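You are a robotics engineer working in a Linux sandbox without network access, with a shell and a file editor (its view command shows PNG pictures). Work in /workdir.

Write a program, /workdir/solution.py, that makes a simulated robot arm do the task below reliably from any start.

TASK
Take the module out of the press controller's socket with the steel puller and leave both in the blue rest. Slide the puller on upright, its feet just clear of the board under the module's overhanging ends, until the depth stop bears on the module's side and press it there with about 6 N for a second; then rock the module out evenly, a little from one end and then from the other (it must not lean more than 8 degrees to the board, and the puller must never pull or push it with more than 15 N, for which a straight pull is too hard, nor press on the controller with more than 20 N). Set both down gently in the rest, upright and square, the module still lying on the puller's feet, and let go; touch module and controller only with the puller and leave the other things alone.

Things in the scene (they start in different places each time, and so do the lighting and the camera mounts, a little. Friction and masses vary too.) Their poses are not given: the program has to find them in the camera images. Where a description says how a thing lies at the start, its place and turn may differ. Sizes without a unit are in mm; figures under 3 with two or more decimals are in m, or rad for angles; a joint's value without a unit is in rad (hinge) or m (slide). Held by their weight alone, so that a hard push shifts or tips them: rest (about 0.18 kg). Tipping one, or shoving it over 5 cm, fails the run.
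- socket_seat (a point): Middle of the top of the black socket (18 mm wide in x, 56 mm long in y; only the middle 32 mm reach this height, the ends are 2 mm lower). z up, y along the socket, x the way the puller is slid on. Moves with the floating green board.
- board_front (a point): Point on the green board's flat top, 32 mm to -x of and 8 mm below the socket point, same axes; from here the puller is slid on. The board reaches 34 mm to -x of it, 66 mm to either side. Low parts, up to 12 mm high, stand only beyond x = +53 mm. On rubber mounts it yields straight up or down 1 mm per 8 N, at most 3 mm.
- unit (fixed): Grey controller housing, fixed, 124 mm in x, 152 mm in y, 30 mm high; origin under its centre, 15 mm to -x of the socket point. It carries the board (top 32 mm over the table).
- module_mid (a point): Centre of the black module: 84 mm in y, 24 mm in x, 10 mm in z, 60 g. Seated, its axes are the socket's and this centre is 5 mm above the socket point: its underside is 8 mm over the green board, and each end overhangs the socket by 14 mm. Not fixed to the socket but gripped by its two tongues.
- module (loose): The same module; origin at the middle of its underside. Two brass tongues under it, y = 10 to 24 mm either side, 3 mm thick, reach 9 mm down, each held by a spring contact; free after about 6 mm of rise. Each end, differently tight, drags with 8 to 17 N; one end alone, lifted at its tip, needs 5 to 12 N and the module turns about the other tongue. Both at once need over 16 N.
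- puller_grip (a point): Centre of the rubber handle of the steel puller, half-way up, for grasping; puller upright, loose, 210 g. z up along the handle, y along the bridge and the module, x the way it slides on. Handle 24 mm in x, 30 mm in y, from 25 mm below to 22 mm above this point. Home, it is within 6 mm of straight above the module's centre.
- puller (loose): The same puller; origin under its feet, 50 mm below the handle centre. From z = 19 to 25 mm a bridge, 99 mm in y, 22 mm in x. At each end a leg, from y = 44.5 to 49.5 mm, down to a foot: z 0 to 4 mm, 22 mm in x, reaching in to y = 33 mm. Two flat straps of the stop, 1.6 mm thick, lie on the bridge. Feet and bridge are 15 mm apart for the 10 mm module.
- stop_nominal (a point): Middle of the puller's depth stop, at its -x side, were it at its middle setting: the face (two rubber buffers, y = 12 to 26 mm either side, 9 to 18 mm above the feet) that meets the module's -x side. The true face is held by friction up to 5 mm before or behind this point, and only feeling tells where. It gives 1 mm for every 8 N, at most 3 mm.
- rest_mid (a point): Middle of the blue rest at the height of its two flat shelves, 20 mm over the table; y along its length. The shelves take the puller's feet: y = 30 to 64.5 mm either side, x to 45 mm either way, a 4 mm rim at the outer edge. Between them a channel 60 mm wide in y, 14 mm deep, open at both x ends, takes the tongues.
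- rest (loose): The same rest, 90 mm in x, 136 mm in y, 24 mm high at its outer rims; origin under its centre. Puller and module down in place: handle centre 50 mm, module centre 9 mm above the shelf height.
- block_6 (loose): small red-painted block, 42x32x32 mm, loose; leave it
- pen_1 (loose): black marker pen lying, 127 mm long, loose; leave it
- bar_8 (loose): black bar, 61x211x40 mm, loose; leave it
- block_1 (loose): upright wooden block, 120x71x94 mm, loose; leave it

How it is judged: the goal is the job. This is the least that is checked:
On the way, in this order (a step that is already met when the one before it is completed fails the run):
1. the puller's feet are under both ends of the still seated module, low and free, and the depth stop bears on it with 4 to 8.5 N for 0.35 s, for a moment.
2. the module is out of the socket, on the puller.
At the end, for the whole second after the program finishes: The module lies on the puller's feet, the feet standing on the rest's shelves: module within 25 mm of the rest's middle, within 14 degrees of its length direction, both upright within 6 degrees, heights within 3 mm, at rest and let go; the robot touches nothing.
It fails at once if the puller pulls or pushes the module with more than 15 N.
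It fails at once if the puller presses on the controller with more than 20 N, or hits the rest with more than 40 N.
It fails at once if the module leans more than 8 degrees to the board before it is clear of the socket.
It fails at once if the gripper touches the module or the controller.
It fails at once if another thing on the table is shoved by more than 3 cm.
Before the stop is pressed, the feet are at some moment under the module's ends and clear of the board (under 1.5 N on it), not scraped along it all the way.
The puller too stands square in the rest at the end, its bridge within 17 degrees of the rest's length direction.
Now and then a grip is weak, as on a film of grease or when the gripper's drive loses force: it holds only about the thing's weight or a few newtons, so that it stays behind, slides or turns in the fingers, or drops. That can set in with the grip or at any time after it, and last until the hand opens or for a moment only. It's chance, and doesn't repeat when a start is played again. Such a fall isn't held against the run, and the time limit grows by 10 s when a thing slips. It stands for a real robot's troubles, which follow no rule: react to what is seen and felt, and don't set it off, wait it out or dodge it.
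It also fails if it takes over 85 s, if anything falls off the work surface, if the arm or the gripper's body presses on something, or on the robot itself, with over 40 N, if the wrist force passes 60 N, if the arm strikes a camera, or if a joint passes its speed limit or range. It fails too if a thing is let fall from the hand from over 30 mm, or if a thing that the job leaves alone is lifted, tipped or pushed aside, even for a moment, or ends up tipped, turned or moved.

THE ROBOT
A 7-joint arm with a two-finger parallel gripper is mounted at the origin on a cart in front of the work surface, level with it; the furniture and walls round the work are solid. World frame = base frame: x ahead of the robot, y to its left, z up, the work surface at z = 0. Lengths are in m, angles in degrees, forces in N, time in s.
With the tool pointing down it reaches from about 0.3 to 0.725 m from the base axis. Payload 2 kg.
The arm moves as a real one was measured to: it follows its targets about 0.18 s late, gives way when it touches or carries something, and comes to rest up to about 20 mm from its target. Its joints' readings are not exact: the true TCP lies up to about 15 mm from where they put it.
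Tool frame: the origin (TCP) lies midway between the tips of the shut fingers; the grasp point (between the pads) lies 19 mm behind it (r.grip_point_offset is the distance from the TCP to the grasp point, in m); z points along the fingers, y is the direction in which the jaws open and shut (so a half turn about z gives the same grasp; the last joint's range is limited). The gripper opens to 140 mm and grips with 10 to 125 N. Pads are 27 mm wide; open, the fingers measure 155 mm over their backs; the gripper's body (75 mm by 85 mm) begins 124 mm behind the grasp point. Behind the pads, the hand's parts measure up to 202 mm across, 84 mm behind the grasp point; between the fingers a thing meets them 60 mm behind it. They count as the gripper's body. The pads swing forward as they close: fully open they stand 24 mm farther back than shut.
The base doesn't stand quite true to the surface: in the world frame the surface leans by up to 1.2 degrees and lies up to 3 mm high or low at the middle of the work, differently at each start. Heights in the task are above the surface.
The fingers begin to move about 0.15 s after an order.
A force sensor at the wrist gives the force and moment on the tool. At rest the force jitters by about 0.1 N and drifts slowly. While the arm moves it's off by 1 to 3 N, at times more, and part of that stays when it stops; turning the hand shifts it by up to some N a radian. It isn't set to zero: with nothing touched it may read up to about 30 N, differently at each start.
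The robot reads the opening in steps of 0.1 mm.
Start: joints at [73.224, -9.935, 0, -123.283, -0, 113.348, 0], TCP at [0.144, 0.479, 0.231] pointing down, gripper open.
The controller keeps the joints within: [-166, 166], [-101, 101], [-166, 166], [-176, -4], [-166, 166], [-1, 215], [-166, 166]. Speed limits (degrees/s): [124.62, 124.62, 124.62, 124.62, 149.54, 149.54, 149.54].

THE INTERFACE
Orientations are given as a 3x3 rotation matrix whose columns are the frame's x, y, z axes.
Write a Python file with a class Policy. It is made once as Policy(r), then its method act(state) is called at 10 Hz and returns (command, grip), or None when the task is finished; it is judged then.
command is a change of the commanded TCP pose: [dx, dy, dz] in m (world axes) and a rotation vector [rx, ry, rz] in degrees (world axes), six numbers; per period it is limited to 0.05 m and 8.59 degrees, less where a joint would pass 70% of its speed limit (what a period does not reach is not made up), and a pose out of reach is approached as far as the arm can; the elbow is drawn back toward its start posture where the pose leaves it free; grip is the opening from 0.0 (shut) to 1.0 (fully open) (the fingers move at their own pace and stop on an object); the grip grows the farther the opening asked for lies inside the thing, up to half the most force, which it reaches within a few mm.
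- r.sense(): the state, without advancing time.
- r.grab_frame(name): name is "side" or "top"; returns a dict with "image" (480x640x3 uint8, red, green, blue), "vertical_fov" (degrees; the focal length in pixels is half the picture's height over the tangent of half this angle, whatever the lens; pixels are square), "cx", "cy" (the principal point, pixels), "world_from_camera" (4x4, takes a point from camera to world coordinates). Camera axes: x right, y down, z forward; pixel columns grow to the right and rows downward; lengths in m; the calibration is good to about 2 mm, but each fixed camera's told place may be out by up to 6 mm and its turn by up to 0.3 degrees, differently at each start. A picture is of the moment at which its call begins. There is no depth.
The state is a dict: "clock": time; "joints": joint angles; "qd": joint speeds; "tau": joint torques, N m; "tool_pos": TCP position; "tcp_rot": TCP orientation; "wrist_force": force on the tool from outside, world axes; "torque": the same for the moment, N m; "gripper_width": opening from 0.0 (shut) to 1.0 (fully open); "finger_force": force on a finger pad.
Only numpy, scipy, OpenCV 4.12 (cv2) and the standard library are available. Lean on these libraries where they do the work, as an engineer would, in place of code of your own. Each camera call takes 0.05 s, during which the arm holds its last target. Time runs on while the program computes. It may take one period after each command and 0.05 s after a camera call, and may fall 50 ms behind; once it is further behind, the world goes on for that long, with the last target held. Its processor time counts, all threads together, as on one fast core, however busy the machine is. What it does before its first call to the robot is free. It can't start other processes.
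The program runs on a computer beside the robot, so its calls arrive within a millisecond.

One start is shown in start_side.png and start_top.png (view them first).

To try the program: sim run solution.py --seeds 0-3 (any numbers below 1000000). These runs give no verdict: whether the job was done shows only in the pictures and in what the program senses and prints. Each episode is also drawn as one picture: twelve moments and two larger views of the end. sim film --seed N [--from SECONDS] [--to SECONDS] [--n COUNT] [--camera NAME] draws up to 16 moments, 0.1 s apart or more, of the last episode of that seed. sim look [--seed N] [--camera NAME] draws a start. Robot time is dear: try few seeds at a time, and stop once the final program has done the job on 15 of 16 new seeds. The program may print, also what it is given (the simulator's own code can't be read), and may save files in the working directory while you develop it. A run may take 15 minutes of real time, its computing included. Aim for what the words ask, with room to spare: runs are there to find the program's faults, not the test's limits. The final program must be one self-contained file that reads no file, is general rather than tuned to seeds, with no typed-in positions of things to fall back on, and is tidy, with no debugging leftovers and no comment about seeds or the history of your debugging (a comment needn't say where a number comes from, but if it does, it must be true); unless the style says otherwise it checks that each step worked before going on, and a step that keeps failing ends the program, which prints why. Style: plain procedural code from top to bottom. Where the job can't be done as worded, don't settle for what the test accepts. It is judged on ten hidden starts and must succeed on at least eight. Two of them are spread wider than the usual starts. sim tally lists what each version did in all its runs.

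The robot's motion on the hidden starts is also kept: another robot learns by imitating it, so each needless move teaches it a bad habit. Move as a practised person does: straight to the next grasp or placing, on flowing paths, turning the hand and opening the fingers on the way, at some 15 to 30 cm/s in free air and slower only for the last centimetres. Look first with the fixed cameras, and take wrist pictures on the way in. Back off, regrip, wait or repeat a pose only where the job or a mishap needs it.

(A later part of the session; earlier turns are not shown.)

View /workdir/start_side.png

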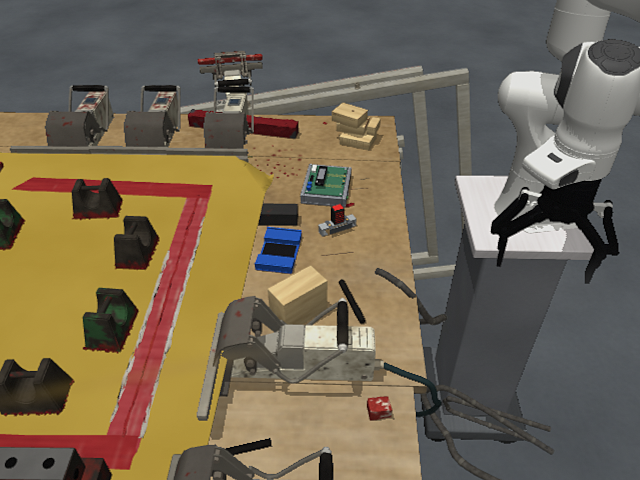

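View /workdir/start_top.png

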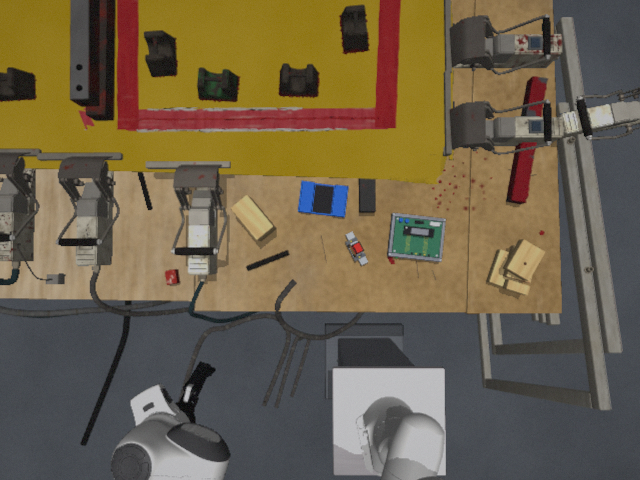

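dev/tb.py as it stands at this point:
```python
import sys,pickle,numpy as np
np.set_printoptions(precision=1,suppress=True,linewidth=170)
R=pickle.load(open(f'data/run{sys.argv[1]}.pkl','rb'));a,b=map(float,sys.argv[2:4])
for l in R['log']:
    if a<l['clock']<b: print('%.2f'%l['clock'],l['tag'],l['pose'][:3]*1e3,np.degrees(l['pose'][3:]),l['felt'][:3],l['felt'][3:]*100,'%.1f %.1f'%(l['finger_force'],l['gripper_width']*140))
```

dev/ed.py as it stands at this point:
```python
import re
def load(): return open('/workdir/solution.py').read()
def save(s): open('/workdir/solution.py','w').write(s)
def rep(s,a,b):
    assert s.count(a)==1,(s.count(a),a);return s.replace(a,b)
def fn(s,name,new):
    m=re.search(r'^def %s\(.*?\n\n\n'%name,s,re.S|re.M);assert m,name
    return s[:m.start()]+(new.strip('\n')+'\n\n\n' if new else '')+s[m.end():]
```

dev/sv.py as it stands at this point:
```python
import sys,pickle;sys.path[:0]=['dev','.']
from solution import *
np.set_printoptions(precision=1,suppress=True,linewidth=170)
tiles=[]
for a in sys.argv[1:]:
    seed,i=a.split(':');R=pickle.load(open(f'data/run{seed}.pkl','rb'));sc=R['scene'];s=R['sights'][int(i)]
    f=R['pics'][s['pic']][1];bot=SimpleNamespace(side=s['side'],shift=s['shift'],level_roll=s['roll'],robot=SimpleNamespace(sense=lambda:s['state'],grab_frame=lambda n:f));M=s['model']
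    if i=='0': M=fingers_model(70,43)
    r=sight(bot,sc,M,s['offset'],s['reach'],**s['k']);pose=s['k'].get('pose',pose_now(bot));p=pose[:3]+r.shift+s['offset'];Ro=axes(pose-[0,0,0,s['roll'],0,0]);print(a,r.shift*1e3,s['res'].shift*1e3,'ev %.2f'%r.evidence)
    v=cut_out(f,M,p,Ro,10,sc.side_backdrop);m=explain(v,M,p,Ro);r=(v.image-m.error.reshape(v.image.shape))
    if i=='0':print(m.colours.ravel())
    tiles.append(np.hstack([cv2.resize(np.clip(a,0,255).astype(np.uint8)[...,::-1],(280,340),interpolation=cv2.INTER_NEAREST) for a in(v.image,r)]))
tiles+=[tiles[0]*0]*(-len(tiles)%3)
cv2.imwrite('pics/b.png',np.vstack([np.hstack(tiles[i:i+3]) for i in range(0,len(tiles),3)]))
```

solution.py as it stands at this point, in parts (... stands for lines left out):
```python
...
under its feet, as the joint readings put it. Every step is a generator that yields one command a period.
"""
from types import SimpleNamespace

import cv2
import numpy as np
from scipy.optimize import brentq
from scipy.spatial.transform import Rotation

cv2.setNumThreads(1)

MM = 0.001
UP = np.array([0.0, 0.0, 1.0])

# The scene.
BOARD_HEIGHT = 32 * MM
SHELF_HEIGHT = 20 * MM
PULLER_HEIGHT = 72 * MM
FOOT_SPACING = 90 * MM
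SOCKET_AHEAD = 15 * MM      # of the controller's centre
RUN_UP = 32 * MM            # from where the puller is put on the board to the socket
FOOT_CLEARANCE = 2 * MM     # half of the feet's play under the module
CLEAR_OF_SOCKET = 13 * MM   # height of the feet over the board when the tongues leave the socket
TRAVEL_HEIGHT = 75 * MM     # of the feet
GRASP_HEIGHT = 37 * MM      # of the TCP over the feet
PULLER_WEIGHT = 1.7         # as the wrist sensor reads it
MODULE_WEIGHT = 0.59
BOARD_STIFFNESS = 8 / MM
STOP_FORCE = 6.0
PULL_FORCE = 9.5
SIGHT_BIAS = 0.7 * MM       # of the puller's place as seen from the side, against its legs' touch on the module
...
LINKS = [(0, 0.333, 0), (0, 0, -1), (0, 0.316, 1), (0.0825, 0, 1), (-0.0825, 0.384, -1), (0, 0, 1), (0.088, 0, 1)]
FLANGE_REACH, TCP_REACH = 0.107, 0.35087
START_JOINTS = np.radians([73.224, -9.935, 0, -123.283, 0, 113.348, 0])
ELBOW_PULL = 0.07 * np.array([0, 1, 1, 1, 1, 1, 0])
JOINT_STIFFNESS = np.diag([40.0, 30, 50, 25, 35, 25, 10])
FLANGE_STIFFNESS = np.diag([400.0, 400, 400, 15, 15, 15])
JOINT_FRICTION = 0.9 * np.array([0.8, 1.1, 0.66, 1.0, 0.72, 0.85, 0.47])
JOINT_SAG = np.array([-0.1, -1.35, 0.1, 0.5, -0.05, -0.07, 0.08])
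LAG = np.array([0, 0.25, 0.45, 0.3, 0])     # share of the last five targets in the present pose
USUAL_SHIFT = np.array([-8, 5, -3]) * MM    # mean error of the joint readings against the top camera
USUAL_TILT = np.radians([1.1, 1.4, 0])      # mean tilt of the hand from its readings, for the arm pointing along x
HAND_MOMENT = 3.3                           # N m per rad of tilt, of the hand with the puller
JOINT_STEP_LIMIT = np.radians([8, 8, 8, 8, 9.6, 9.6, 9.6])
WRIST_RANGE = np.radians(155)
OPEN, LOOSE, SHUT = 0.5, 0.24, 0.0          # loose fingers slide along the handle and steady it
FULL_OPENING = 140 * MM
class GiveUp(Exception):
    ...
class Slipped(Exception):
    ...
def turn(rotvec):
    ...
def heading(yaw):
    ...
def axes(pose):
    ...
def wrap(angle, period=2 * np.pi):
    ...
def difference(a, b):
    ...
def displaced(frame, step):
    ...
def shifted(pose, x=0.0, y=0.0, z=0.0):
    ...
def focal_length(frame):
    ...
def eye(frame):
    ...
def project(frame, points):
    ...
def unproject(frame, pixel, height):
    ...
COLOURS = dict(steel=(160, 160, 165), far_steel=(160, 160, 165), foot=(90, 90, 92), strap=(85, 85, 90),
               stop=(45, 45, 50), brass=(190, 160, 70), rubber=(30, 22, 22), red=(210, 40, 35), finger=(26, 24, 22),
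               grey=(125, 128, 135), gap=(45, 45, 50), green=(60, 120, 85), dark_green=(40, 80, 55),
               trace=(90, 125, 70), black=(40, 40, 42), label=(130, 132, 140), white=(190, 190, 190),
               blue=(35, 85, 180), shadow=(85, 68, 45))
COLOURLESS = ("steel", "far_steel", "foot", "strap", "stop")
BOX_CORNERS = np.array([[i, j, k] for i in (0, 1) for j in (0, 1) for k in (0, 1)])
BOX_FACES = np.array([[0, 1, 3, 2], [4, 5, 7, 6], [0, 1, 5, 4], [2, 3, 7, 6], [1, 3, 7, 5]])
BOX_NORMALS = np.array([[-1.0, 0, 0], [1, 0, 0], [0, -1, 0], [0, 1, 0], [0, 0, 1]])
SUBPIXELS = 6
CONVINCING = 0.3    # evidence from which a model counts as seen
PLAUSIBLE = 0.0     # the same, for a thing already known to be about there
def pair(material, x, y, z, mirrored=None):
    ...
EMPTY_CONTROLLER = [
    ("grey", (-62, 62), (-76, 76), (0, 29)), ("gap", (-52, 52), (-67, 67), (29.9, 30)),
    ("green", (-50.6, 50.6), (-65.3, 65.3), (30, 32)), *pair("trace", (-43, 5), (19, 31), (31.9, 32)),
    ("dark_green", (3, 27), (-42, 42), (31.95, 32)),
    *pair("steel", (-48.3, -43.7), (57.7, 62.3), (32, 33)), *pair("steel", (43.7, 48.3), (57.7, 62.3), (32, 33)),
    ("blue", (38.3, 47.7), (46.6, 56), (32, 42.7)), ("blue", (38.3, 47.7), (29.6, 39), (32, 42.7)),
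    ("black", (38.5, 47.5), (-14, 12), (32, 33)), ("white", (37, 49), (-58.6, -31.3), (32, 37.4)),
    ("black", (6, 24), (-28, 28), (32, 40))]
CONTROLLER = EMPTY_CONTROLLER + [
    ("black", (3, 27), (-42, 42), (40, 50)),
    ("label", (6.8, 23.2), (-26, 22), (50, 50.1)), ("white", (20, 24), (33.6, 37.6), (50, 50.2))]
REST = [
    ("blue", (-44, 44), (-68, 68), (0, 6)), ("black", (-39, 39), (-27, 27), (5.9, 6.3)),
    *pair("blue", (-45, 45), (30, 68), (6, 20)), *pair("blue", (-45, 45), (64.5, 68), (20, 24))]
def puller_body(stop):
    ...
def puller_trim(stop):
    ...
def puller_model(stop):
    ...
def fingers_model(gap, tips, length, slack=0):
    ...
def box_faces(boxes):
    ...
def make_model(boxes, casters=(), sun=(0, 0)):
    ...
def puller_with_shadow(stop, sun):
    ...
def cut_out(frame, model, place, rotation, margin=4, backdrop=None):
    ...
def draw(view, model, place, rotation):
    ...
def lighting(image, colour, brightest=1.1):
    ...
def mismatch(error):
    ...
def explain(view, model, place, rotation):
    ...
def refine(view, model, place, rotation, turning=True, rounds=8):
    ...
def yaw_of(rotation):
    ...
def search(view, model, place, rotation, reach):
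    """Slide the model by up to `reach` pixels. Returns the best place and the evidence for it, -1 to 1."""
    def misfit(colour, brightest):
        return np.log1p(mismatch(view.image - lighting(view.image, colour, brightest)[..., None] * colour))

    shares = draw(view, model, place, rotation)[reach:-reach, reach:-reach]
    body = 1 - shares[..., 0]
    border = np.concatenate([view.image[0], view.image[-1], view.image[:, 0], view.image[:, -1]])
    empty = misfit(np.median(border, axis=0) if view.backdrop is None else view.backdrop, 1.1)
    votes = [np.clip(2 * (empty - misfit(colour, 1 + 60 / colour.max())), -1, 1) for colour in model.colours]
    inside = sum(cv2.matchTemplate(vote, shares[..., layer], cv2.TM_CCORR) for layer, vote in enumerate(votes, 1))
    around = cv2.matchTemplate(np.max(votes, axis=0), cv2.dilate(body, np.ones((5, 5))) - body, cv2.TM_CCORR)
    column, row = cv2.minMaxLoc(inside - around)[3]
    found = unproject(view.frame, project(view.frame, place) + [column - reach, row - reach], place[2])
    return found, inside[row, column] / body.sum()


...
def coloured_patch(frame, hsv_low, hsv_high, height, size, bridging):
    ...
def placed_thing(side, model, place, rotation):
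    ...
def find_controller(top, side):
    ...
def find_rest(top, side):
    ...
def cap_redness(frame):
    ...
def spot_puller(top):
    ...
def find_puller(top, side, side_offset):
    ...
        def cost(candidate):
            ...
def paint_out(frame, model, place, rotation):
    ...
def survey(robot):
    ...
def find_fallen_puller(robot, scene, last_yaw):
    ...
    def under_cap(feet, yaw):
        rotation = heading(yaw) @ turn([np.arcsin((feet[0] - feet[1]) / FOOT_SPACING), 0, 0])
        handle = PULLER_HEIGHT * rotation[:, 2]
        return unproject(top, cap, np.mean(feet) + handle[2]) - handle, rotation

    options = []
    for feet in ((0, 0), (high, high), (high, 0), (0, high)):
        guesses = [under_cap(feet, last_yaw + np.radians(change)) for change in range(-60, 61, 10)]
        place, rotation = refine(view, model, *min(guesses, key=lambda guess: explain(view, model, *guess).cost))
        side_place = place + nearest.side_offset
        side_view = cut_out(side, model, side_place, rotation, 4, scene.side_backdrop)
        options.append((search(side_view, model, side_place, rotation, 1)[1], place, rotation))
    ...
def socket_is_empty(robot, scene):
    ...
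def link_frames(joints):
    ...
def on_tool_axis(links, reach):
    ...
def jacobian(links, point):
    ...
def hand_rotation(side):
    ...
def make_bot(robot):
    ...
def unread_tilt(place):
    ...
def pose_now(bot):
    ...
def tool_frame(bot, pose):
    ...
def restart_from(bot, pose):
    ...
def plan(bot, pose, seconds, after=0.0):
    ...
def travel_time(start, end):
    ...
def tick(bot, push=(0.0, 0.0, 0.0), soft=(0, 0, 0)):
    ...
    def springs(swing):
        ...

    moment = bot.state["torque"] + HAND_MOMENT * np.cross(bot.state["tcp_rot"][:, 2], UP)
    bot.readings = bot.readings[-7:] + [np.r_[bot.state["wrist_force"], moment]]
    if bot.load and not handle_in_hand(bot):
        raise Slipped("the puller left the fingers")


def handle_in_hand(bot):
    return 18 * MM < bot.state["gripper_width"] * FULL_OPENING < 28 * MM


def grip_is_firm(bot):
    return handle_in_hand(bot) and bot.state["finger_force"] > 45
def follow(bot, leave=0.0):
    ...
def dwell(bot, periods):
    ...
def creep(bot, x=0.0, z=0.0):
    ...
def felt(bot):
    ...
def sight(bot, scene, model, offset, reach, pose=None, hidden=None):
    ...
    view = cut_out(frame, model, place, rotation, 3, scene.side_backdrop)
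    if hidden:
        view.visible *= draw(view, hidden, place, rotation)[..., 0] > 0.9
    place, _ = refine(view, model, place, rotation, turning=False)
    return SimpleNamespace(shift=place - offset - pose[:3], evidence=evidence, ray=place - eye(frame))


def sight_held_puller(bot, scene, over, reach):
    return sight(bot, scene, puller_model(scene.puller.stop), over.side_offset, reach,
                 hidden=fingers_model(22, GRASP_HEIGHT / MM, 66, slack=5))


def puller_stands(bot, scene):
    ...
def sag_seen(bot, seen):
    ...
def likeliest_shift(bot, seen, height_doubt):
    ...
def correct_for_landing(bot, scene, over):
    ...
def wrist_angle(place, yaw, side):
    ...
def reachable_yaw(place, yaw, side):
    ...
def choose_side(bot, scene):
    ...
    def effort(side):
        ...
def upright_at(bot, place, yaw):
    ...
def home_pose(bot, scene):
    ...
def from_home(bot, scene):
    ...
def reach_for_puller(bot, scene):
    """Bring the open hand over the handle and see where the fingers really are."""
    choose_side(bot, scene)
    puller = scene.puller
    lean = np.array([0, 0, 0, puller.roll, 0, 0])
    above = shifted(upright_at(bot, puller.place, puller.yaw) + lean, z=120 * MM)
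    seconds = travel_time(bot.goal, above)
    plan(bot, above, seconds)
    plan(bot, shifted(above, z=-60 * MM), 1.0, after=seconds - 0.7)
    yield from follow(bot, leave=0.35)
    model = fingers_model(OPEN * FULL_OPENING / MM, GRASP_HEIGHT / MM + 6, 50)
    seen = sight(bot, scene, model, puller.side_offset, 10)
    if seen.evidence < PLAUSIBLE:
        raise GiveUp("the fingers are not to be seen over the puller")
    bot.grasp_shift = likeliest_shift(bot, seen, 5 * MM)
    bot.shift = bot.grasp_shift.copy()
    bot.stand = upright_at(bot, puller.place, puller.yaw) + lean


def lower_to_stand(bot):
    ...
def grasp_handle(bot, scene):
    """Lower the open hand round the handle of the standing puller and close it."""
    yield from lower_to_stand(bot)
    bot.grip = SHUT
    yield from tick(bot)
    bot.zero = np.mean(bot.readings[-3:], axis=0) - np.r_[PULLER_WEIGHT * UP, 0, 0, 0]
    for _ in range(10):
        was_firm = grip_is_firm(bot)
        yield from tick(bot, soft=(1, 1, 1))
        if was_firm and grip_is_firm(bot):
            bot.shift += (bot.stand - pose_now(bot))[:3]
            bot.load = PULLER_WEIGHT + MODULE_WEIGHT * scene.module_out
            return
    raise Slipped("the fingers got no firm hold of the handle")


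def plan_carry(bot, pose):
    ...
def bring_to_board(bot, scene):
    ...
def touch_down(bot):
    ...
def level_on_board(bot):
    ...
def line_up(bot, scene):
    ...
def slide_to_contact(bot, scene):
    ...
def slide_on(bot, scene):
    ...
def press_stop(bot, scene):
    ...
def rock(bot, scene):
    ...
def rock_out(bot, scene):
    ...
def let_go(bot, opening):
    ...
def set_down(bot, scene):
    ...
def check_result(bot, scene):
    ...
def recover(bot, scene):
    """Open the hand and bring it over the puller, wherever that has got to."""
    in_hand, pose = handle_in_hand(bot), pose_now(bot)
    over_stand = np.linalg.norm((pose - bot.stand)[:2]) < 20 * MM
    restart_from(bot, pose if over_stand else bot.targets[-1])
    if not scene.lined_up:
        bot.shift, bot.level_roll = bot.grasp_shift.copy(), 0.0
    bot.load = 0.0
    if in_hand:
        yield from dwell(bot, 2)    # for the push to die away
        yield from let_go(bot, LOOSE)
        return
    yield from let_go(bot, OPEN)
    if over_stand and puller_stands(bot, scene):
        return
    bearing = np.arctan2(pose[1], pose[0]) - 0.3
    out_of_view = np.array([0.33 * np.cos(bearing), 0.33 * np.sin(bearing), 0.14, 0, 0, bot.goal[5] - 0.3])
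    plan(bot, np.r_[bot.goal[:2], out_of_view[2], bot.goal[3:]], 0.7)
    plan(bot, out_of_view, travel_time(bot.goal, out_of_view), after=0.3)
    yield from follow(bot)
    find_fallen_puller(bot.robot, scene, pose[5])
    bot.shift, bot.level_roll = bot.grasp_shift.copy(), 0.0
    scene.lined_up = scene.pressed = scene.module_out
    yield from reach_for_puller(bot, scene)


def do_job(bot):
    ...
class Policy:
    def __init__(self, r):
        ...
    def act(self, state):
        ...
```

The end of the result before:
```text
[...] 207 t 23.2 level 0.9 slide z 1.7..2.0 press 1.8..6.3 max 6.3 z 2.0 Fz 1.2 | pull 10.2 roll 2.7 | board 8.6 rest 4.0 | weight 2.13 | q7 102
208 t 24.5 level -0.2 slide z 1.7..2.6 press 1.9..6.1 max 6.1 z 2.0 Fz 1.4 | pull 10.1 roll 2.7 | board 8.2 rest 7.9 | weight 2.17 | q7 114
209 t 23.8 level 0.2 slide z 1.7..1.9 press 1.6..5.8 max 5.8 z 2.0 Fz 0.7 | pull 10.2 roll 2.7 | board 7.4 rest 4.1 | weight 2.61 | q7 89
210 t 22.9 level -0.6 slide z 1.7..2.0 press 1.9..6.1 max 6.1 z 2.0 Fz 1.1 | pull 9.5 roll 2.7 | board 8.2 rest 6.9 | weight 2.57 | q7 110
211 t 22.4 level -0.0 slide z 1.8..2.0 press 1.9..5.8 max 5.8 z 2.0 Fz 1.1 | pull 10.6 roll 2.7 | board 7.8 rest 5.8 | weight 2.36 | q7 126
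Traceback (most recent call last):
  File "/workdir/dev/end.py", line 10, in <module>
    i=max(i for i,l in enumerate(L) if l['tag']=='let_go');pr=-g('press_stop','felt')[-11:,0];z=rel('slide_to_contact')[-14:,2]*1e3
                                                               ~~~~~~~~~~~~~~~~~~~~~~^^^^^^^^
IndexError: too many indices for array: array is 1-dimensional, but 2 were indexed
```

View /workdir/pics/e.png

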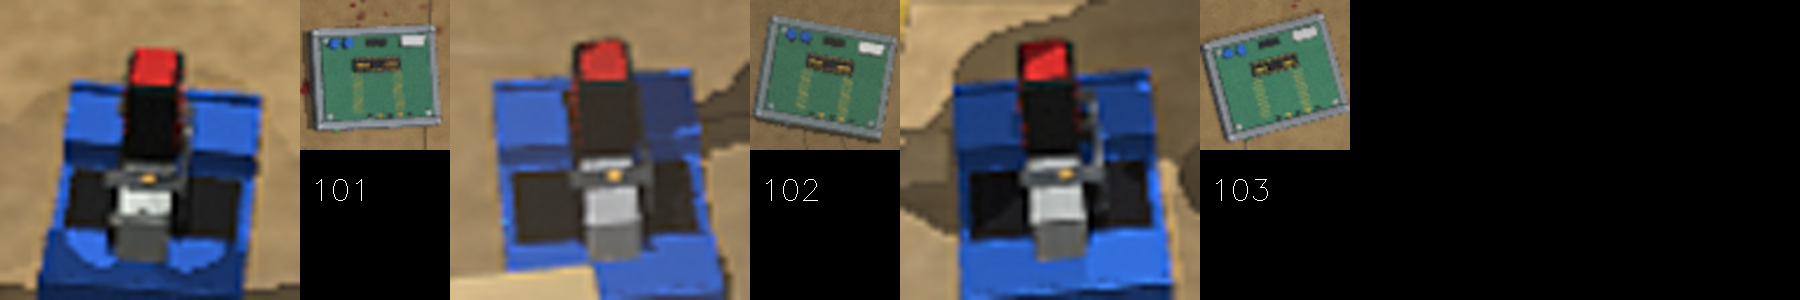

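```bash
cd /workdir; sed -i "/if i=='0': M=/d" dev/sv.py; python3 dev/sv.py 212:0 215:0 212:1; python3 dev/tb.py 212 3.3 5.2; python3 - <<'E'
import pickle,numpy as np
np.set_printoptions(precision=1,suppress=True)
for s in [*range(100,108),*range(200,216)]:
    R=pickle.load(open(f'/workdir/data/run{s}.pkl','rb'));S=R['sights'];print(s,round(np.degrees(R['scene'].puller.yaw)),S[0]['res'].shift*1e3,S[min(2,len(S)-1)]['res'].shift*1e3,['%.2f'%x['res'].evidence for x in S])
E
```

View /workdir/pics/b.png

```text
212:0 [-10.  -23.6  -3. ] [-10.  -23.6  -3. ] ev 0.84
[43.1 36.8 28.8 18.2 16.8 15.4 18.2 16.8 15.4 32.7 18.1 13.8 40.1 33.  25.8]
215:0 [-10.   14.6  -3. ] [-10.   14.6  -3. ] ev -0.22
[18.2 16.8 15.4 50.1 42.  33.8 46.5 39.3 32.1 18.2 16.8 15.4 41.4 35.5 30.3]
212:1 [-9.5 -5.5  7.2] [-9.5 -5.5  7.2] ev 0.09
3.37 lower_to_stand [444.5  49.7  66.8] [  0.3   0.3 -77.8] [ 3.4 -7.8 -5.5] [325.8 118.8  23. ] 0.0 70.1
3.47 lower_to_stand [446.   55.4  58.9] [  0.4   0.3 -77.6] [ 2.1 -7.5 -5.2] [316.5  73.   21.4] 0.0 70.1
3.57 lower_to_stand [446.4  60.7  49.3] [  0.4   0.2 -77.5] [ 2.  -7.9 -5.2] [330.6  74.7  22.7] 0.0 70.1
3.67 lower_to_stand [446.5  63.6  38.6] [  0.4   0.2 -77.5] [ 2.2 -7.8 -5.4] [327.8  80.4  21.5] 0.0 70.1
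3.77 lower_to_stand [446.4  64.1  27.7] [  0.3   0.1 -77.6] [ 2.8 -7.6 -5.6] [319.9 101.1  23.9] 0.0 70.1
3.87 lower_to_stand [446.3  63.3  17. ] [  0.2   0.1 -77.7] [ 2.6 -7.4 -5.7] [309.3  89.8  22. ] 0.0 70.1
3.97 lower_to_stand [446.1  62.3   7.4] [  0.1   0.1 -77.7] [ 2.4 -8.2 -6. ] [340.4  79.9  23.3] 0.0 70.1
4.07 grasp_handle [446.   61.6  -0.5] [  0.    0.  -77.7] [ 2.4 -8.  -6.1] [333.7  81.8  22.9] 0.0 70.1
4.17 grasp_handle [445.7  61.1  -5.9] [ -0.1  -0.1 -77.8] [-0.1 -0.   1.6] [ 0.3 -3.1  0.4] 0.0 70.1
4.27 grasp_handle [445.3  60.8  -8.5] [ -0.2  -0.1 -77.8] [0.5 0.2 1.8] [-7.5 20.1  1.1] 0.0 60.1
4.37 grasp_handle [445.5  60.7  -8.9] [ -0.2  -0.1 -77.8] [1.2 0.7 3.6] [-29.7  47.5   2.1] 1.6 35.2
4.47 grasp_handle [447.1  61.   -7.4] [  0.   -0.  -77.8] [ 0.1  0.2 -0. ] [-9.   0.1 -0.4] 61.3 30.7
4.57 grasp_handle [445.9  60.8  -8.1] [ -0.1  -0.  -77.8] [ 0.7 -0.2  3. ] [13.4 21.   0.1] 61.8 30.7
4.67 grasp_handle [445.9  60.8  -8.1] [ -0.1  -0.  -77.8] [0.8 0.  1.6] [-5.2 32.   0.6] 61.5 30.7
4.77 grasp_handle [445.9  60.8  -8.1] [ -0.1  -0.  -77.8] [0.6 0.3 0.9] [-12.   19.6   0. ] 61.4 30.7
4.87 grasp_handle [445.9  60.8  -8.1] [ -0.1   0.  -77.8] [0.6 0.4 0.7] [-12.2  20.5  -0.4] 61.4 30.7
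4.97 grasp_handle [445.9  60.9  -8.1] [ -0.1   0.  -77.8] [0.6 0.4 0.8] [-11.7  20.5  -0.1] 61.4 30.7
5.07 grasp_handle [445.9  60.9  -8.1] [ -0.1   0.  -77.8] [0.8 0.3 0.6] [-7.4 27.6  0.7] 61.4 30.7
5.17 let_go [445.8  60.9  -8.1] [ -0.1   0.  -77.8] [0.6 0.4 0.6] [-8.9 18.9  0.1] 61.4 30.7
100 119 [-10.7  -4.9  -3. ] [-13.7  -8.7   2.8] ['0.72', '0.79', '0.80', '0.43', '0.84', '0.78']
101 -133 [-8.4  5.6 -3. ] [-6.5  6.  -4.1] ['0.79', '0.77', '0.80', '0.60', '0.82', '0.79']
102 127 [-3.8  5.3 -3. ] [-1.5 10.8  1. ] ['0.48', '0.66', '0.70', '0.50', '0.80', '0.78']
103 -92 [-8.7 12.  -3. ] [-6.8 20.2 -3.7] ['0.83', '0.82', '0.83', '0.69', '0.84', '0.80']
104 -31 [-14.4   2.2  -3. ] [-17.6   1.2  -2.7] ['0.63', '0.76', '0.81', '0.68', '0.82', '0.79']
105 155 [-5.1 15.5 -3. ] [-5.4 15.4 -8.5] ['0.73', '0.81', '0.84', '0.66', '0.82', '0.76']
106 -113 [-10.9   0.9  -3. ] [-11.3   8.6   1.7] ['0.76', '0.75', '0.72', '0.66', '0.55', '0.71']
107 -127 [-7.4  1.9 -3. ] [-10.1  -1.6  -0.3] ['0.79', '0.79', '0.81', '0.75', '0.84', '0.81']
200 -178 [-14.1  -1.7  -3. ] [-14.2  -7.6  -1. ] ['0.52', '0.75', '0.71', '0.53', '0.80', '0.73']
201 -165 [-9.8  3.1 -3. ] [-10.5   8.7  -3.2] ['0.67', '0.67', '0.77', '0.34', '0.73', '0.71']
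202 -31 [-6. -1. -3.] [-2.5  4.5  1.5] ['0.67', '0.78', '0.77', '0.69', '0.84', '0.79']
203 77 [-10.5  18.1  -3. ] [-11.2  10.4  -4.7] ['0.90', '0.69', '0.77', '0.69', '0.84', '0.80']
204 71 [-3.3  4.8 -3. ] [-5.1 -1.  -7.1] ['0.85', '0.76', '0.80', '0.66', '0.79', '0.77']
205 156 [-11.4   3.1  -3. ] [-7.1  5.5 -0.8] ['0.69', '0.75', '0.75', '0.70', '0.76', '0.80']
206 38 [-11.9   0.7  -3. ] [-12.7   2.5  -1.1] ['0.55', '0.68', '0.66', '0.16', '0.80', '0.79']
207 -114 [-13.6   5.9  -3. ] [-14.   -3.5  -1.7] ['0.61', '0.69', '0.77', '0.50', '0.74', '0.74']
208 16 [-9.   4.2 -3. ] [-11.    0.2  -3.9] ['0.62', '0.86', '0.86', '0.74', '0.85', '0.81']
209 -120 [-11.8   4.3  -3. ] [-11.6  -4.   -3.5] ['0.78', '0.63', '0.70', '0.48', '0.84', '0.70']
210 61 [-11.2  -5.2  -3. ] [-7.2 -0.2  0.1] ['0.77', '0.70', '0.78', '0.62', '0.82', '0.67']
211 -13 [-12.1   1.6  -3. ] [-10.2   8.9   1.6] ['0.55', '0.74', '0.82', '0.68', '0.58', '0.78']
212 -78 [-10.  -23.6  -3. ] [-9.5 -5.5  7.2] ['0.84', '0.09']
213 -47 [-10.1   8.8  -3. ] [-12.9   6.7  -4.8] ['0.71', '0.77', '0.82', '0.53', '0.83', '0.78']
214 52 [-11.7  -0.3  -3. ] [-12.1  -2.7  -5.2] ['0.20', '0.59', '0.62', '0.21', '0.71', '0.61']
215 143 [-10.   14.6  -3. ] [-10.   14.6  -3. ] ['-0.22']
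```

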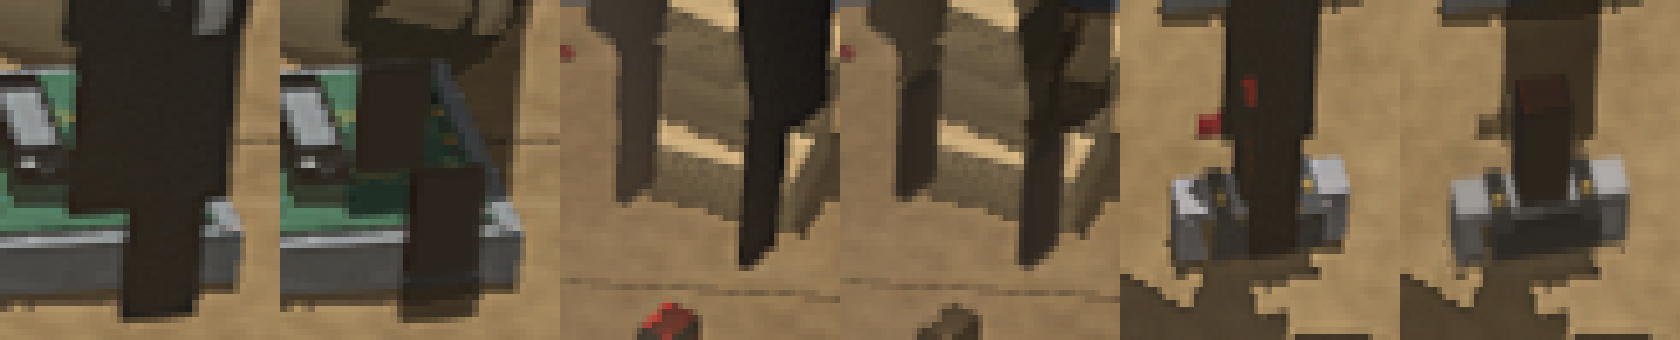

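```bash
cd /workdir; python3 - <<'E'
import sys;sys.path.insert(0,'/workdir/dev')
from ed import *
s=load()
s=rep(s,"def sight_held_puller(",'''def sight_fingers(bot, scene, reach=7):
    """Look from the side for the open fingers: dull, dark, and not in the first picture."""
    bot.state = bot.robot.sense()
    frame = bot.robot.grab_frame("side")
    pose, model = pose_now(bot), fingers_model(OPEN * FULL_OPENING / MM, GRASP_HEIGHT / MM + 6, 45)
    place = pose[:3] + bot.shift + scene.puller.side_offset
    view = cut_out(frame, model, place, axes(pose), reach + 5, scene.side_backdrop)
    colour = np.float32(COLOURS["finger"])
    dull = np.clip(2 - mismatch(view.image - lighting(view.image, colour, 3)[..., None] * colour) / 2, 0, 1)
    changed = np.clip(mismatch(view.image - view.backdrop) - 1, 0, 1)
    votes = dull * changed - (1 - dull)
    body = 1 - draw(view, model, place, axes(pose))[reach:-reach, reach:-reach, 0]
    inside = cv2.matchTemplate(votes, body, cv2.TM_CCORR)
    around = cv2.matchTemplate(votes, cv2.dilate(body, np.ones((9, 5))) - body, cv2.TM_CCORR)
    steps = np.stack(np.meshgrid(*[np.arange(-reach, reach + 1)] * 2))
    score = (inside - around) / 5 - np.sum(steps ** 2, axis=0) / 12
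    likelihood = softmax(score)
    found = unproject(frame, project(frame, place) + np.sum(steps * likelihood, axis=(1, 2)), place[2])
    return SimpleNamespace(shift=bot.shift + found - place, evidence=np.sum(inside * likelihood) / body.sum(),
                           ray=found - eye(frame))


def sight_held_puller(''')
s=rep(s,"import Rotation\n","import Rotation\nfrom scipy.special import softmax\n")
s=rep(s,'''    model = fingers_model(OPEN * FULL_OPENING / MM, GRASP_HEIGHT / MM + 6, 50)
    seen = sight(bot, scene, model, puller.side_offset, 10)
''',"    seen = sight_fingers(bot, scene)\n")
save(s)
E
cat > dev/t10.py <<'E'
import sys,pickle;sys.path[:0]=['dev','.']
from solution import *
np.set_printoptions(precision=1,suppress=True,linewidth=170);D=[]
for seed in [2,*range(8,26),*range(100,108),*range(200,216)]:
    R=pickle.load(open(f'data/run{seed}.pkl','rb'));sc=R['scene'];s=R['sights'][0];f=R['pics'][s['pic']][1];o=[]
    for d in([0,0,0],[.005,.014,0],[-.005,-.014,0]):
        bot=SimpleNamespace(side=s['side'],shift=USUAL_SHIFT+d,robot=SimpleNamespace(sense=lambda:s['state'],grab_frame=lambda n:f));o.append(sight_fingers(bot,sc))
    r=o[0];d=r.shift-s['res'].shift;d-=r.ray*d[2]/r.ray[2];D.append(d*1e3)
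    print(seed,r.shift*1e3,'vs old',d[:2]*1e3,'ev %.2f'%r.evidence,[(x.shift-r.shift)[:2]*1e3 for x in o[1:]])
print(np.median(D,0))
R=pickle.load(open('data/run212.pkl','rb'));P={n:f for n,f,_ in R['pics'][-4:-2]};sc=R['scene'];print(sc.puller,sc.unit,project(P['top'],sc.puller.place+.072*UP),cv2.minMaxLoc(cap_redness(P['top'])-cap_redness(sc.top_backdrop)))
cv2.imwrite('pics/b.png',np.hstack([P['top']['image'],P['side']['image']])[...,::-1])
E
python3 dev/t10.py
```

View /workdir/pics/b.png

```text
2 [-3.8  0.8 -3. ] vs old [ 0.2 -2. ] ev 0.94 [array([ 4.6, 19.3]), array([-0.1, -1.9])]
8 [-9.8  6.1 -3. ] vs old [-1. -2.] ev 0.60 [array([0.8, 1.9]), array([ 0.2, -0.4])]
9 [-3.2  9.1 -3. ] vs old [-1.3 12.9] ev 0.84 [array([0.5, 0.6]), array([-0.3, -0.9])]
10 [-10.3  11.1  -3. ] vs old [-1.8  2.5] ev 0.69 [array([0.5, 2.1]), array([ 0.1, -0.8])]
11 [-18.2   4.2  -3. ] vs old [-1.1  2.8] ev 0.87 [array([0.3, 0.7]), array([-0.3, -0.9])]
12 [-10.6  13.5  -3. ] vs old [-1.1  4.9] ev 0.82 [array([0.3, 0.8]), array([-0.2, -0.5])]
13 [-5.4  9.  -3. ] vs old [-1.1  2.7] ev 0.85 [array([-0.1,  0.1]), array([ 0.2, -1. ])]
14 [-10.6  11.6  -3. ] vs old [-0.5  2.1] ev 0.79 [array([-0.3,  1.1]), array([ 0.4, -1. ])]
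15 [-8.1  3.4 -3. ] vs old [0.  0.9] ev 0.67 [array([-0.8, -0. ]), array([-1.4, -2.3])]
16 [-11.    4.8  -3. ] vs old [0.  0.7] ev 0.77 [array([-0.5,  0.3]), array([ 0. , -0.9])]
17 [-15.6   5.   -3. ] vs old [-1.2 -2.2] ev 0.84 [array([0.1, 1.4]), array([-0. , -0.3])]
18 [-8.1  9.2 -3. ] vs old [-0.6 -0.4] ev 0.93 [array([0.3, 0.3]), array([-0.2,  0.5])]
19 [-6.  14.1 -3. ] vs old [-1.   5.1] ev 0.60 [array([-0.1,  1.5]), array([-0.5, -1.4])]
20 [-10.8  -2.   -3. ] vs old [-0.3 -1.6] ev 0.85 [array([-0.1,  0.7]), array([-0.4, -0.2])]
21 [-5.2 16.2 -3. ] vs old [-1.6  3.8] ev 0.65 [array([-0.3,  0.9]), array([ 0.4, -1.2])]
22 [-12.8   4.8  -3. ] vs old [-2.3  2.2] ev 0.84 [array([0.4, 1.2]), array([ 1.3, -0.5])]
23 [-8.   7.6 -3. ] vs old [-0.   2.2] ev 0.82 [array([-0.1, -0. ]), array([ 0.2, -0.3])]
24 [-15.3  14.1  -3. ] vs old [-1.2  3.4] ev 0.89 [array([-0.6,  1.1]), array([ 0.6, -0.2])]
25 [-15.1   8.9  -3. ] vs old [-0.6  5.2] ev 0.62 [array([-0.4,  0.2]), array([ 0.4, -0.9])]
100 [-12.5  -4.   -3. ] vs old [-1.8  1. ] ev 0.80 [array([0. , 0.6]), array([ 1.8, -0.2])]
101 [-8.   5.1 -3. ] vs old [ 0.4 -0.5] ev 0.82 [array([-0.1,  0.8]), array([ 0.2, -0.6])]
102 [-3.1  5.7 -3. ] vs old [0.6 0.5] ev 0.82 [array([0. , 1.4]), array([ 0. , -0.1])]
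103 [-8.  12.9 -3. ] vs old [0.7 0.9] ev 0.90 [array([0. , 4.3]), array([  0. , -20.1])]
104 [-15.6   5.6  -3. ] vs old [-1.2  3.3] ev 0.77 [array([1.8, 3.1]), array([0.6, 0.2])]
105 [-4.9 19.  -3. ] vs old [0.2 3.5] ev 0.75 [array([-0.5, -0.1]), array([ 0.4, -1.8])]
106 [-13.2   4.6  -3. ] vs old [-2.2  3.7] ev 0.86 [array([0.6, 0.4]), array([ 1.9, -0.4])]
107 [-8.   4.5 -3. ] vs old [-0.6  2.6] ev 0.78 [array([0.3, 0.2]), array([-0.2, -0.3])]
200 [-13.7   1.8  -3. ] vs old [0.4 3.5] ev 0.62 [array([-0.8,  1.1]), array([ 0.5, -0.9])]
201 [-10.5   3.9  -3. ] vs old [-0.7  0.8] ev 0.78 [array([-0.2,  0.6]), array([ 0.2, -0.8])]
202 [-5.5  0.1 -3. ] vs old [0.5 1.1] ev 0.78 [array([0.1, 0.1]), array([-0. , -1.1])]
203 [-10.   22.1  -3. ] vs old [0.5 4. ] ev 0.94 [array([-0.7, -0.2]), array([-1. , -0.3])]
204 [-2.9  5.  -3. ] vs old [0.4 0.2] ev 0.90 [array([-0.4,  0.6]), array([-0.3, -0.5])]
205 [-10.5   8.4  -3. ] vs old [0.9 5.4] ev 0.85 [array([-0.2, -0.3]), array([-1.5, -2.4])]
206 [-11.4   0.6  -3. ] vs old [ 0.5 -0.2] ev 0.77 [array([0.1, 0.3]), array([-0.6, -0.4])]
207 [-13.3  10.1  -3. ] vs old [0.3 4.3] ev 0.73 [array([-0.8,  1.1]), array([-0.4, -0.9])]
208 [-8.2  9.  -3. ] vs old [0.8 4.8] ev 0.67 [array([-0.3,  2.3]), array([ 0., -2.])]
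209 [-11.7   5.   -3. ] vs old [0.  0.7] ev 0.83 [array([-0.9,  0.6]), array([ 0.8, -0.5])]
210 [-10.8  -4.   -3. ] vs old [0.4 1.2] ev 0.84 [array([-0.5, -0.6]), array([ 0.5, -0.7])]
211 [-13.    2.8  -3. ] vs old [-0.9  1.1] ev 0.74 [array([0. , 1.1]), array([ 0.2, -0.6])]
212 [-8.   8.2 -3. ] vs old [ 2.  31.8] ev 0.92 [array([-0. , -0.9]), array([ 0.1, -0.6])]
213 [-10.7   9.3  -3. ] vs old [-0.7  0.5] ev 0.79 [array([0. , 0.2]), array([ 0.1, -0.3])]
214 [-10.9   0.6  -3. ] vs old [0.8 0.9] ev 0.78 [array([-0.2,  0.5]), array([-1.3, -0.4])]
215 [-10.7  14.6  -3. ] vs old [-0.7  0. ] ev 0.86 [array([-0.3,  0.3]), array([0.4, 0.5])]
[-0.5  2.1  0. ]
namespace(cost=np.float32(1316.8971), place=array([0.4, 0.1, 0. ]), yaw=np.float64(-1.3570664535154051), roll=0.0, stop=-15, side_offset=array([-0.,  0.,  0.])) namespace(place=array([ 0.4, -0.2,  0. ]), yaw=np.float64(0.19508554012642623), side_offset=array([-0.,  0.,  0.])) [379.8 264.8] (-4.816326141357422, 103.12245178222656, (109, 98), (378, 265))
```

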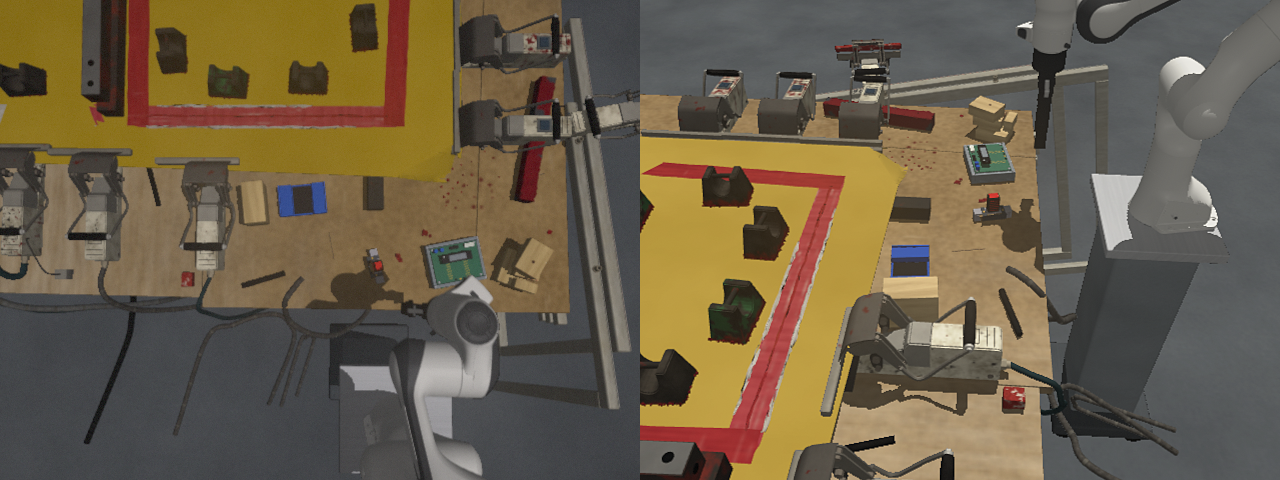

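```bash
cd /workdir; python3 - <<'E'
import sys;sys.path.insert(0,'/workdir/dev')
from ed import *
s=load()
s=rep(s,"GRASP_HEIGHT / MM + 6, 45","GRASP_HEIGHT / MM + 4.5, 45")
s=rep(s,'''    votes = [np.clip(2 * (empty - misfit(colour, 1 + 60 / colour.max())), -1, 1) for colour in model.colours]
''','''    misfits = [misfit(colour, 1 + 60 / colour.max()) for colour in model.colours]
    # A pixel of about the right colour never votes against the model, even if it could be a shadow.
    votes = [np.clip(2 * (empty - own), -1.0 * (own > 1.1), 1).astype(np.float32) for own in misfits]
''')
s=rep(s,'''            return
    raise Slipped("the fingers got no firm hold of the handle")
''','''            return
    if bot.state["gripper_width"] * FULL_OPENING > HANDLE_WIDTHS[1]:
        yield from let_go(bot, OPEN)
        bot.stand = shifted(bot.stand, z=10 * MM)
        bot.shift, bot.grasp_shift = bot.shift - 10 * MM * UP, bot.grasp_shift - 10 * MM * UP
        raise Slipped("the fingers closed below the handle")
    raise Slipped("the fingers got no firm hold of the handle")
''')
s=rep(s,'return 18 * MM < bot.state["gripper_width"] * FULL_OPENING < 28 * MM','return HANDLE_WIDTHS[0] < finger_gap(bot) < HANDLE_WIDTHS[1]')
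s=rep(s,'if bot.state["gripper_width"] * FULL_OPENING >','if finger_gap(bot) >')
s=rep(s,"def handle_in_hand(bot):",'def finger_gap(bot):\n    return bot.state["gripper_width"] * FULL_OPENING\n\n\ndef handle_in_hand(bot):')
s=rep(s,"in_hand, pose = handle_in_hand(bot), pose_now(bot)","in_hand, pose = finger_gap(bot) > HANDLE_WIDTHS[0], pose_now(bot)")
s=rep(s,"yield from let_go(bot, LOOSE)","yield from let_go(bot, max(LOOSE, bot.grip))")
s=rep(s,"SOCKET_AHEAD =","HANDLE_WIDTHS = (18 * MM, 28 * MM)    # the finger gaps that go with holding the handle\nSOCKET_AHEAD =")
s=rep(s,"rotation, 4, scene.side_backdrop)\n        options.append((search(side_view, model, side_place, rotation, 1)","rotation, 5, scene.side_backdrop)\n        options.append((search(side_view, model, side_place, rotation, 2)")
save(s)
E
cat > dev/t11.py <<'E'
import sys,pickle;sys.path[:0]=['dev','.']
from solution import *
import solution
np.set_printoptions(precision=1,suppress=True,linewidth=170)
for s,k in((212,-4),(22,-4),(25,-4),(24,None)):
    R=pickle.load(open(f'data/run{s}.pkl','rb'));sc=R['scene']
    if k is None: k=[i for i,p in enumerate(R['pics']) if p[0]=='top'][1]
    P={n:f for n,f,_ in R['pics'][k:k+2]};ev=[];o=search
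    solution.search=lambda *a:(ev.append(round(float(o(*a)[1]),2)),o(*a))[1]
    try: find_fallen_puller(SimpleNamespace(grab_frame=P.get),sc,sc.puller.yaw if s==212 else -.2);print(s,sc.puller.place*1e3,np.degrees([sc.puller.yaw,sc.puller.roll]),ev)
    except GiveUp as e: print(s,e,ev)
    solution.search=o
T=USUAL_TILT.copy()
for seed in [*range(15,25),100,*range(104,108),*range(200,215)]:
    solution.USUAL_TILT=T*(seed>=200)
    R=pickle.load(open(f'data/run{seed}.pkl','rb'));sc=R['scene'];o=[];P={n:f for n,f,_ in R['pics'][:2]};n=survey(SimpleNamespace(grab_frame=P.get))
    for s in R['sights'][1:]:
        f=R['pics'][s['pic']][1];bot=SimpleNamespace(side=s['side'],shift=s['shift'],level_roll=s['roll'],robot=SimpleNamespace(sense=lambda:s['state'],grab_frame=lambda n:f))
        r=sight(bot,sc,s['model'],s['offset'],s['reach'],**s['k']);o.append('%.1f/%.2f'%(abs(r.shift-s['res'].shift).max()*1e3,r.evidence))
    print(seed,'%.1f %.1f'%(abs(n.unit.side_offset-sc.unit.side_offset).max()*1e3,abs(n.rest.side_offset-sc.rest.side_offset).max()*1e3),*o)
E
OMP_NUM_THREADS=1 python3 dev/t11.py
```

```text
212 [436.5  55.8   0. ] [-77.7   0. ] [0.31, -0.38, -0.25, -0.14]
22 the puller fell and is not on its feet [-0.41, -0.47, -0.49, -0.33]
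25 the puller fell and is not on its feet [-0.24, -0.47, -0.3, -0.64]
24 [528.  115.6  10. ] [-5.  12.8] [0.4, 0.5, 0.61, 0.27]
15 0.0 0.1 0.3/0.73 0.0/0.76 0.0/0.71 0.0/0.83 0.0/0.77
16 0.0 0.1 0.0/0.77 0.0/0.82 0.0/0.69 0.0/0.82 0.0/0.80
17 0.0 0.1 0.0/0.74 0.0/0.72 0.0/0.66 0.0/0.79 0.0/0.76
18 0.0 0.0 0.0/0.76 0.0/0.74 0.0/0.74 0.0/0.69 0.4/0.83 0.0/0.80
19 0.0 0.6 0.0/0.77 0.0/0.73 0.0/0.70 0.0/0.67 0.0/0.82 0.0/0.74
20 0.1 0.0 0.0/0.83 0.0/0.81 0.0/0.72 0.0/0.78 0.0/0.84
21 0.0 0.1 0.0/0.76 0.0/0.81 0.0/0.39 0.0/0.85 0.0/0.78
22 0.0 0.0 0.0/0.48 4.2/0.08
23 0.1 0.1 0.0/0.71 0.0/0.72 0.0/0.67 0.0/0.48 0.0/0.83 0.0/0.82
24 0.0 0.0 0.0/0.82 0.0/0.86 0.0/0.74 0.0/0.56 0.0/0.78 0.0/0.85
100 0.0 0.0 0.0/0.79 0.0/0.82 0.0/0.51 0.0/0.84 0.0/0.79
104 0.0 0.0 0.0/0.77 0.0/0.81 0.0/0.70 0.0/0.83 0.0/0.80
105 0.0 0.0 0.0/0.82 0.0/0.84 0.0/0.68 0.0/0.83 0.0/0.77
106 0.0 0.0 0.0/0.77 0.0/0.75 0.0/0.67 0.0/0.61 0.0/0.72
107 0.0 0.0 0.0/0.79 0.0/0.81 0.0/0.75 0.0/0.84 0.0/0.81
200 0.0 0.0 0.0/0.76 0.0/0.73 0.0/0.59 0.0/0.80 0.0/0.73
201 0.0 0.0 0.0/0.69 0.0/0.77 0.0/0.41 0.0/0.74 0.0/0.74
202 0.0 0.0 0.0/0.79 0.0/0.78 0.0/0.71 0.0/0.85 0.0/0.79
203 0.0 0.0 0.0/0.70 0.0/0.78 0.0/0.71 0.0/0.84 0.0/0.80
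204 0.0 0.0 0.0/0.77 0.0/0.80 0.0/0.69 0.0/0.80 0.0/0.78
205 0.0 0.0 0.0/0.76 0.0/0.75 0.0/0.71 0.0/0.77 0.0/0.81
206 0.0 0.0 0.0/0.70 0.1/0.71 0.0/0.39 0.0/0.81 0.0/0.81
207 0.0 0.0 0.0/0.70 0.0/0.78 0.0/0.58 0.3/0.74 0.0/0.77
208 0.0 0.0 0.0/0.86 0.0/0.87 0.0/0.76 0.0/0.86 0.0/0.81
209 0.0 0.0 0.0/0.66 0.0/0.73 0.0/0.55 0.0/0.84 0.0/0.77
210 0.0 0.0 0.0/0.72 0.0/0.79 0.1/0.67 0.1/0.81 0.0/0.75
211 0.0 0.0 0.0/0.74 0.0/0.82 0.0/0.69 0.0/0.68 0.0/0.81
212 0.0 8.9 0.0/0.26
213 0.0 0.0 0.0/0.78 0.0/0.83 0.0/0.60 0.3/0.85 0.0/0.80
214 0.0 0.0 0.0/0.59 0.0/0.66 0.0/0.30 0.0/0.72 0.0/0.64
```

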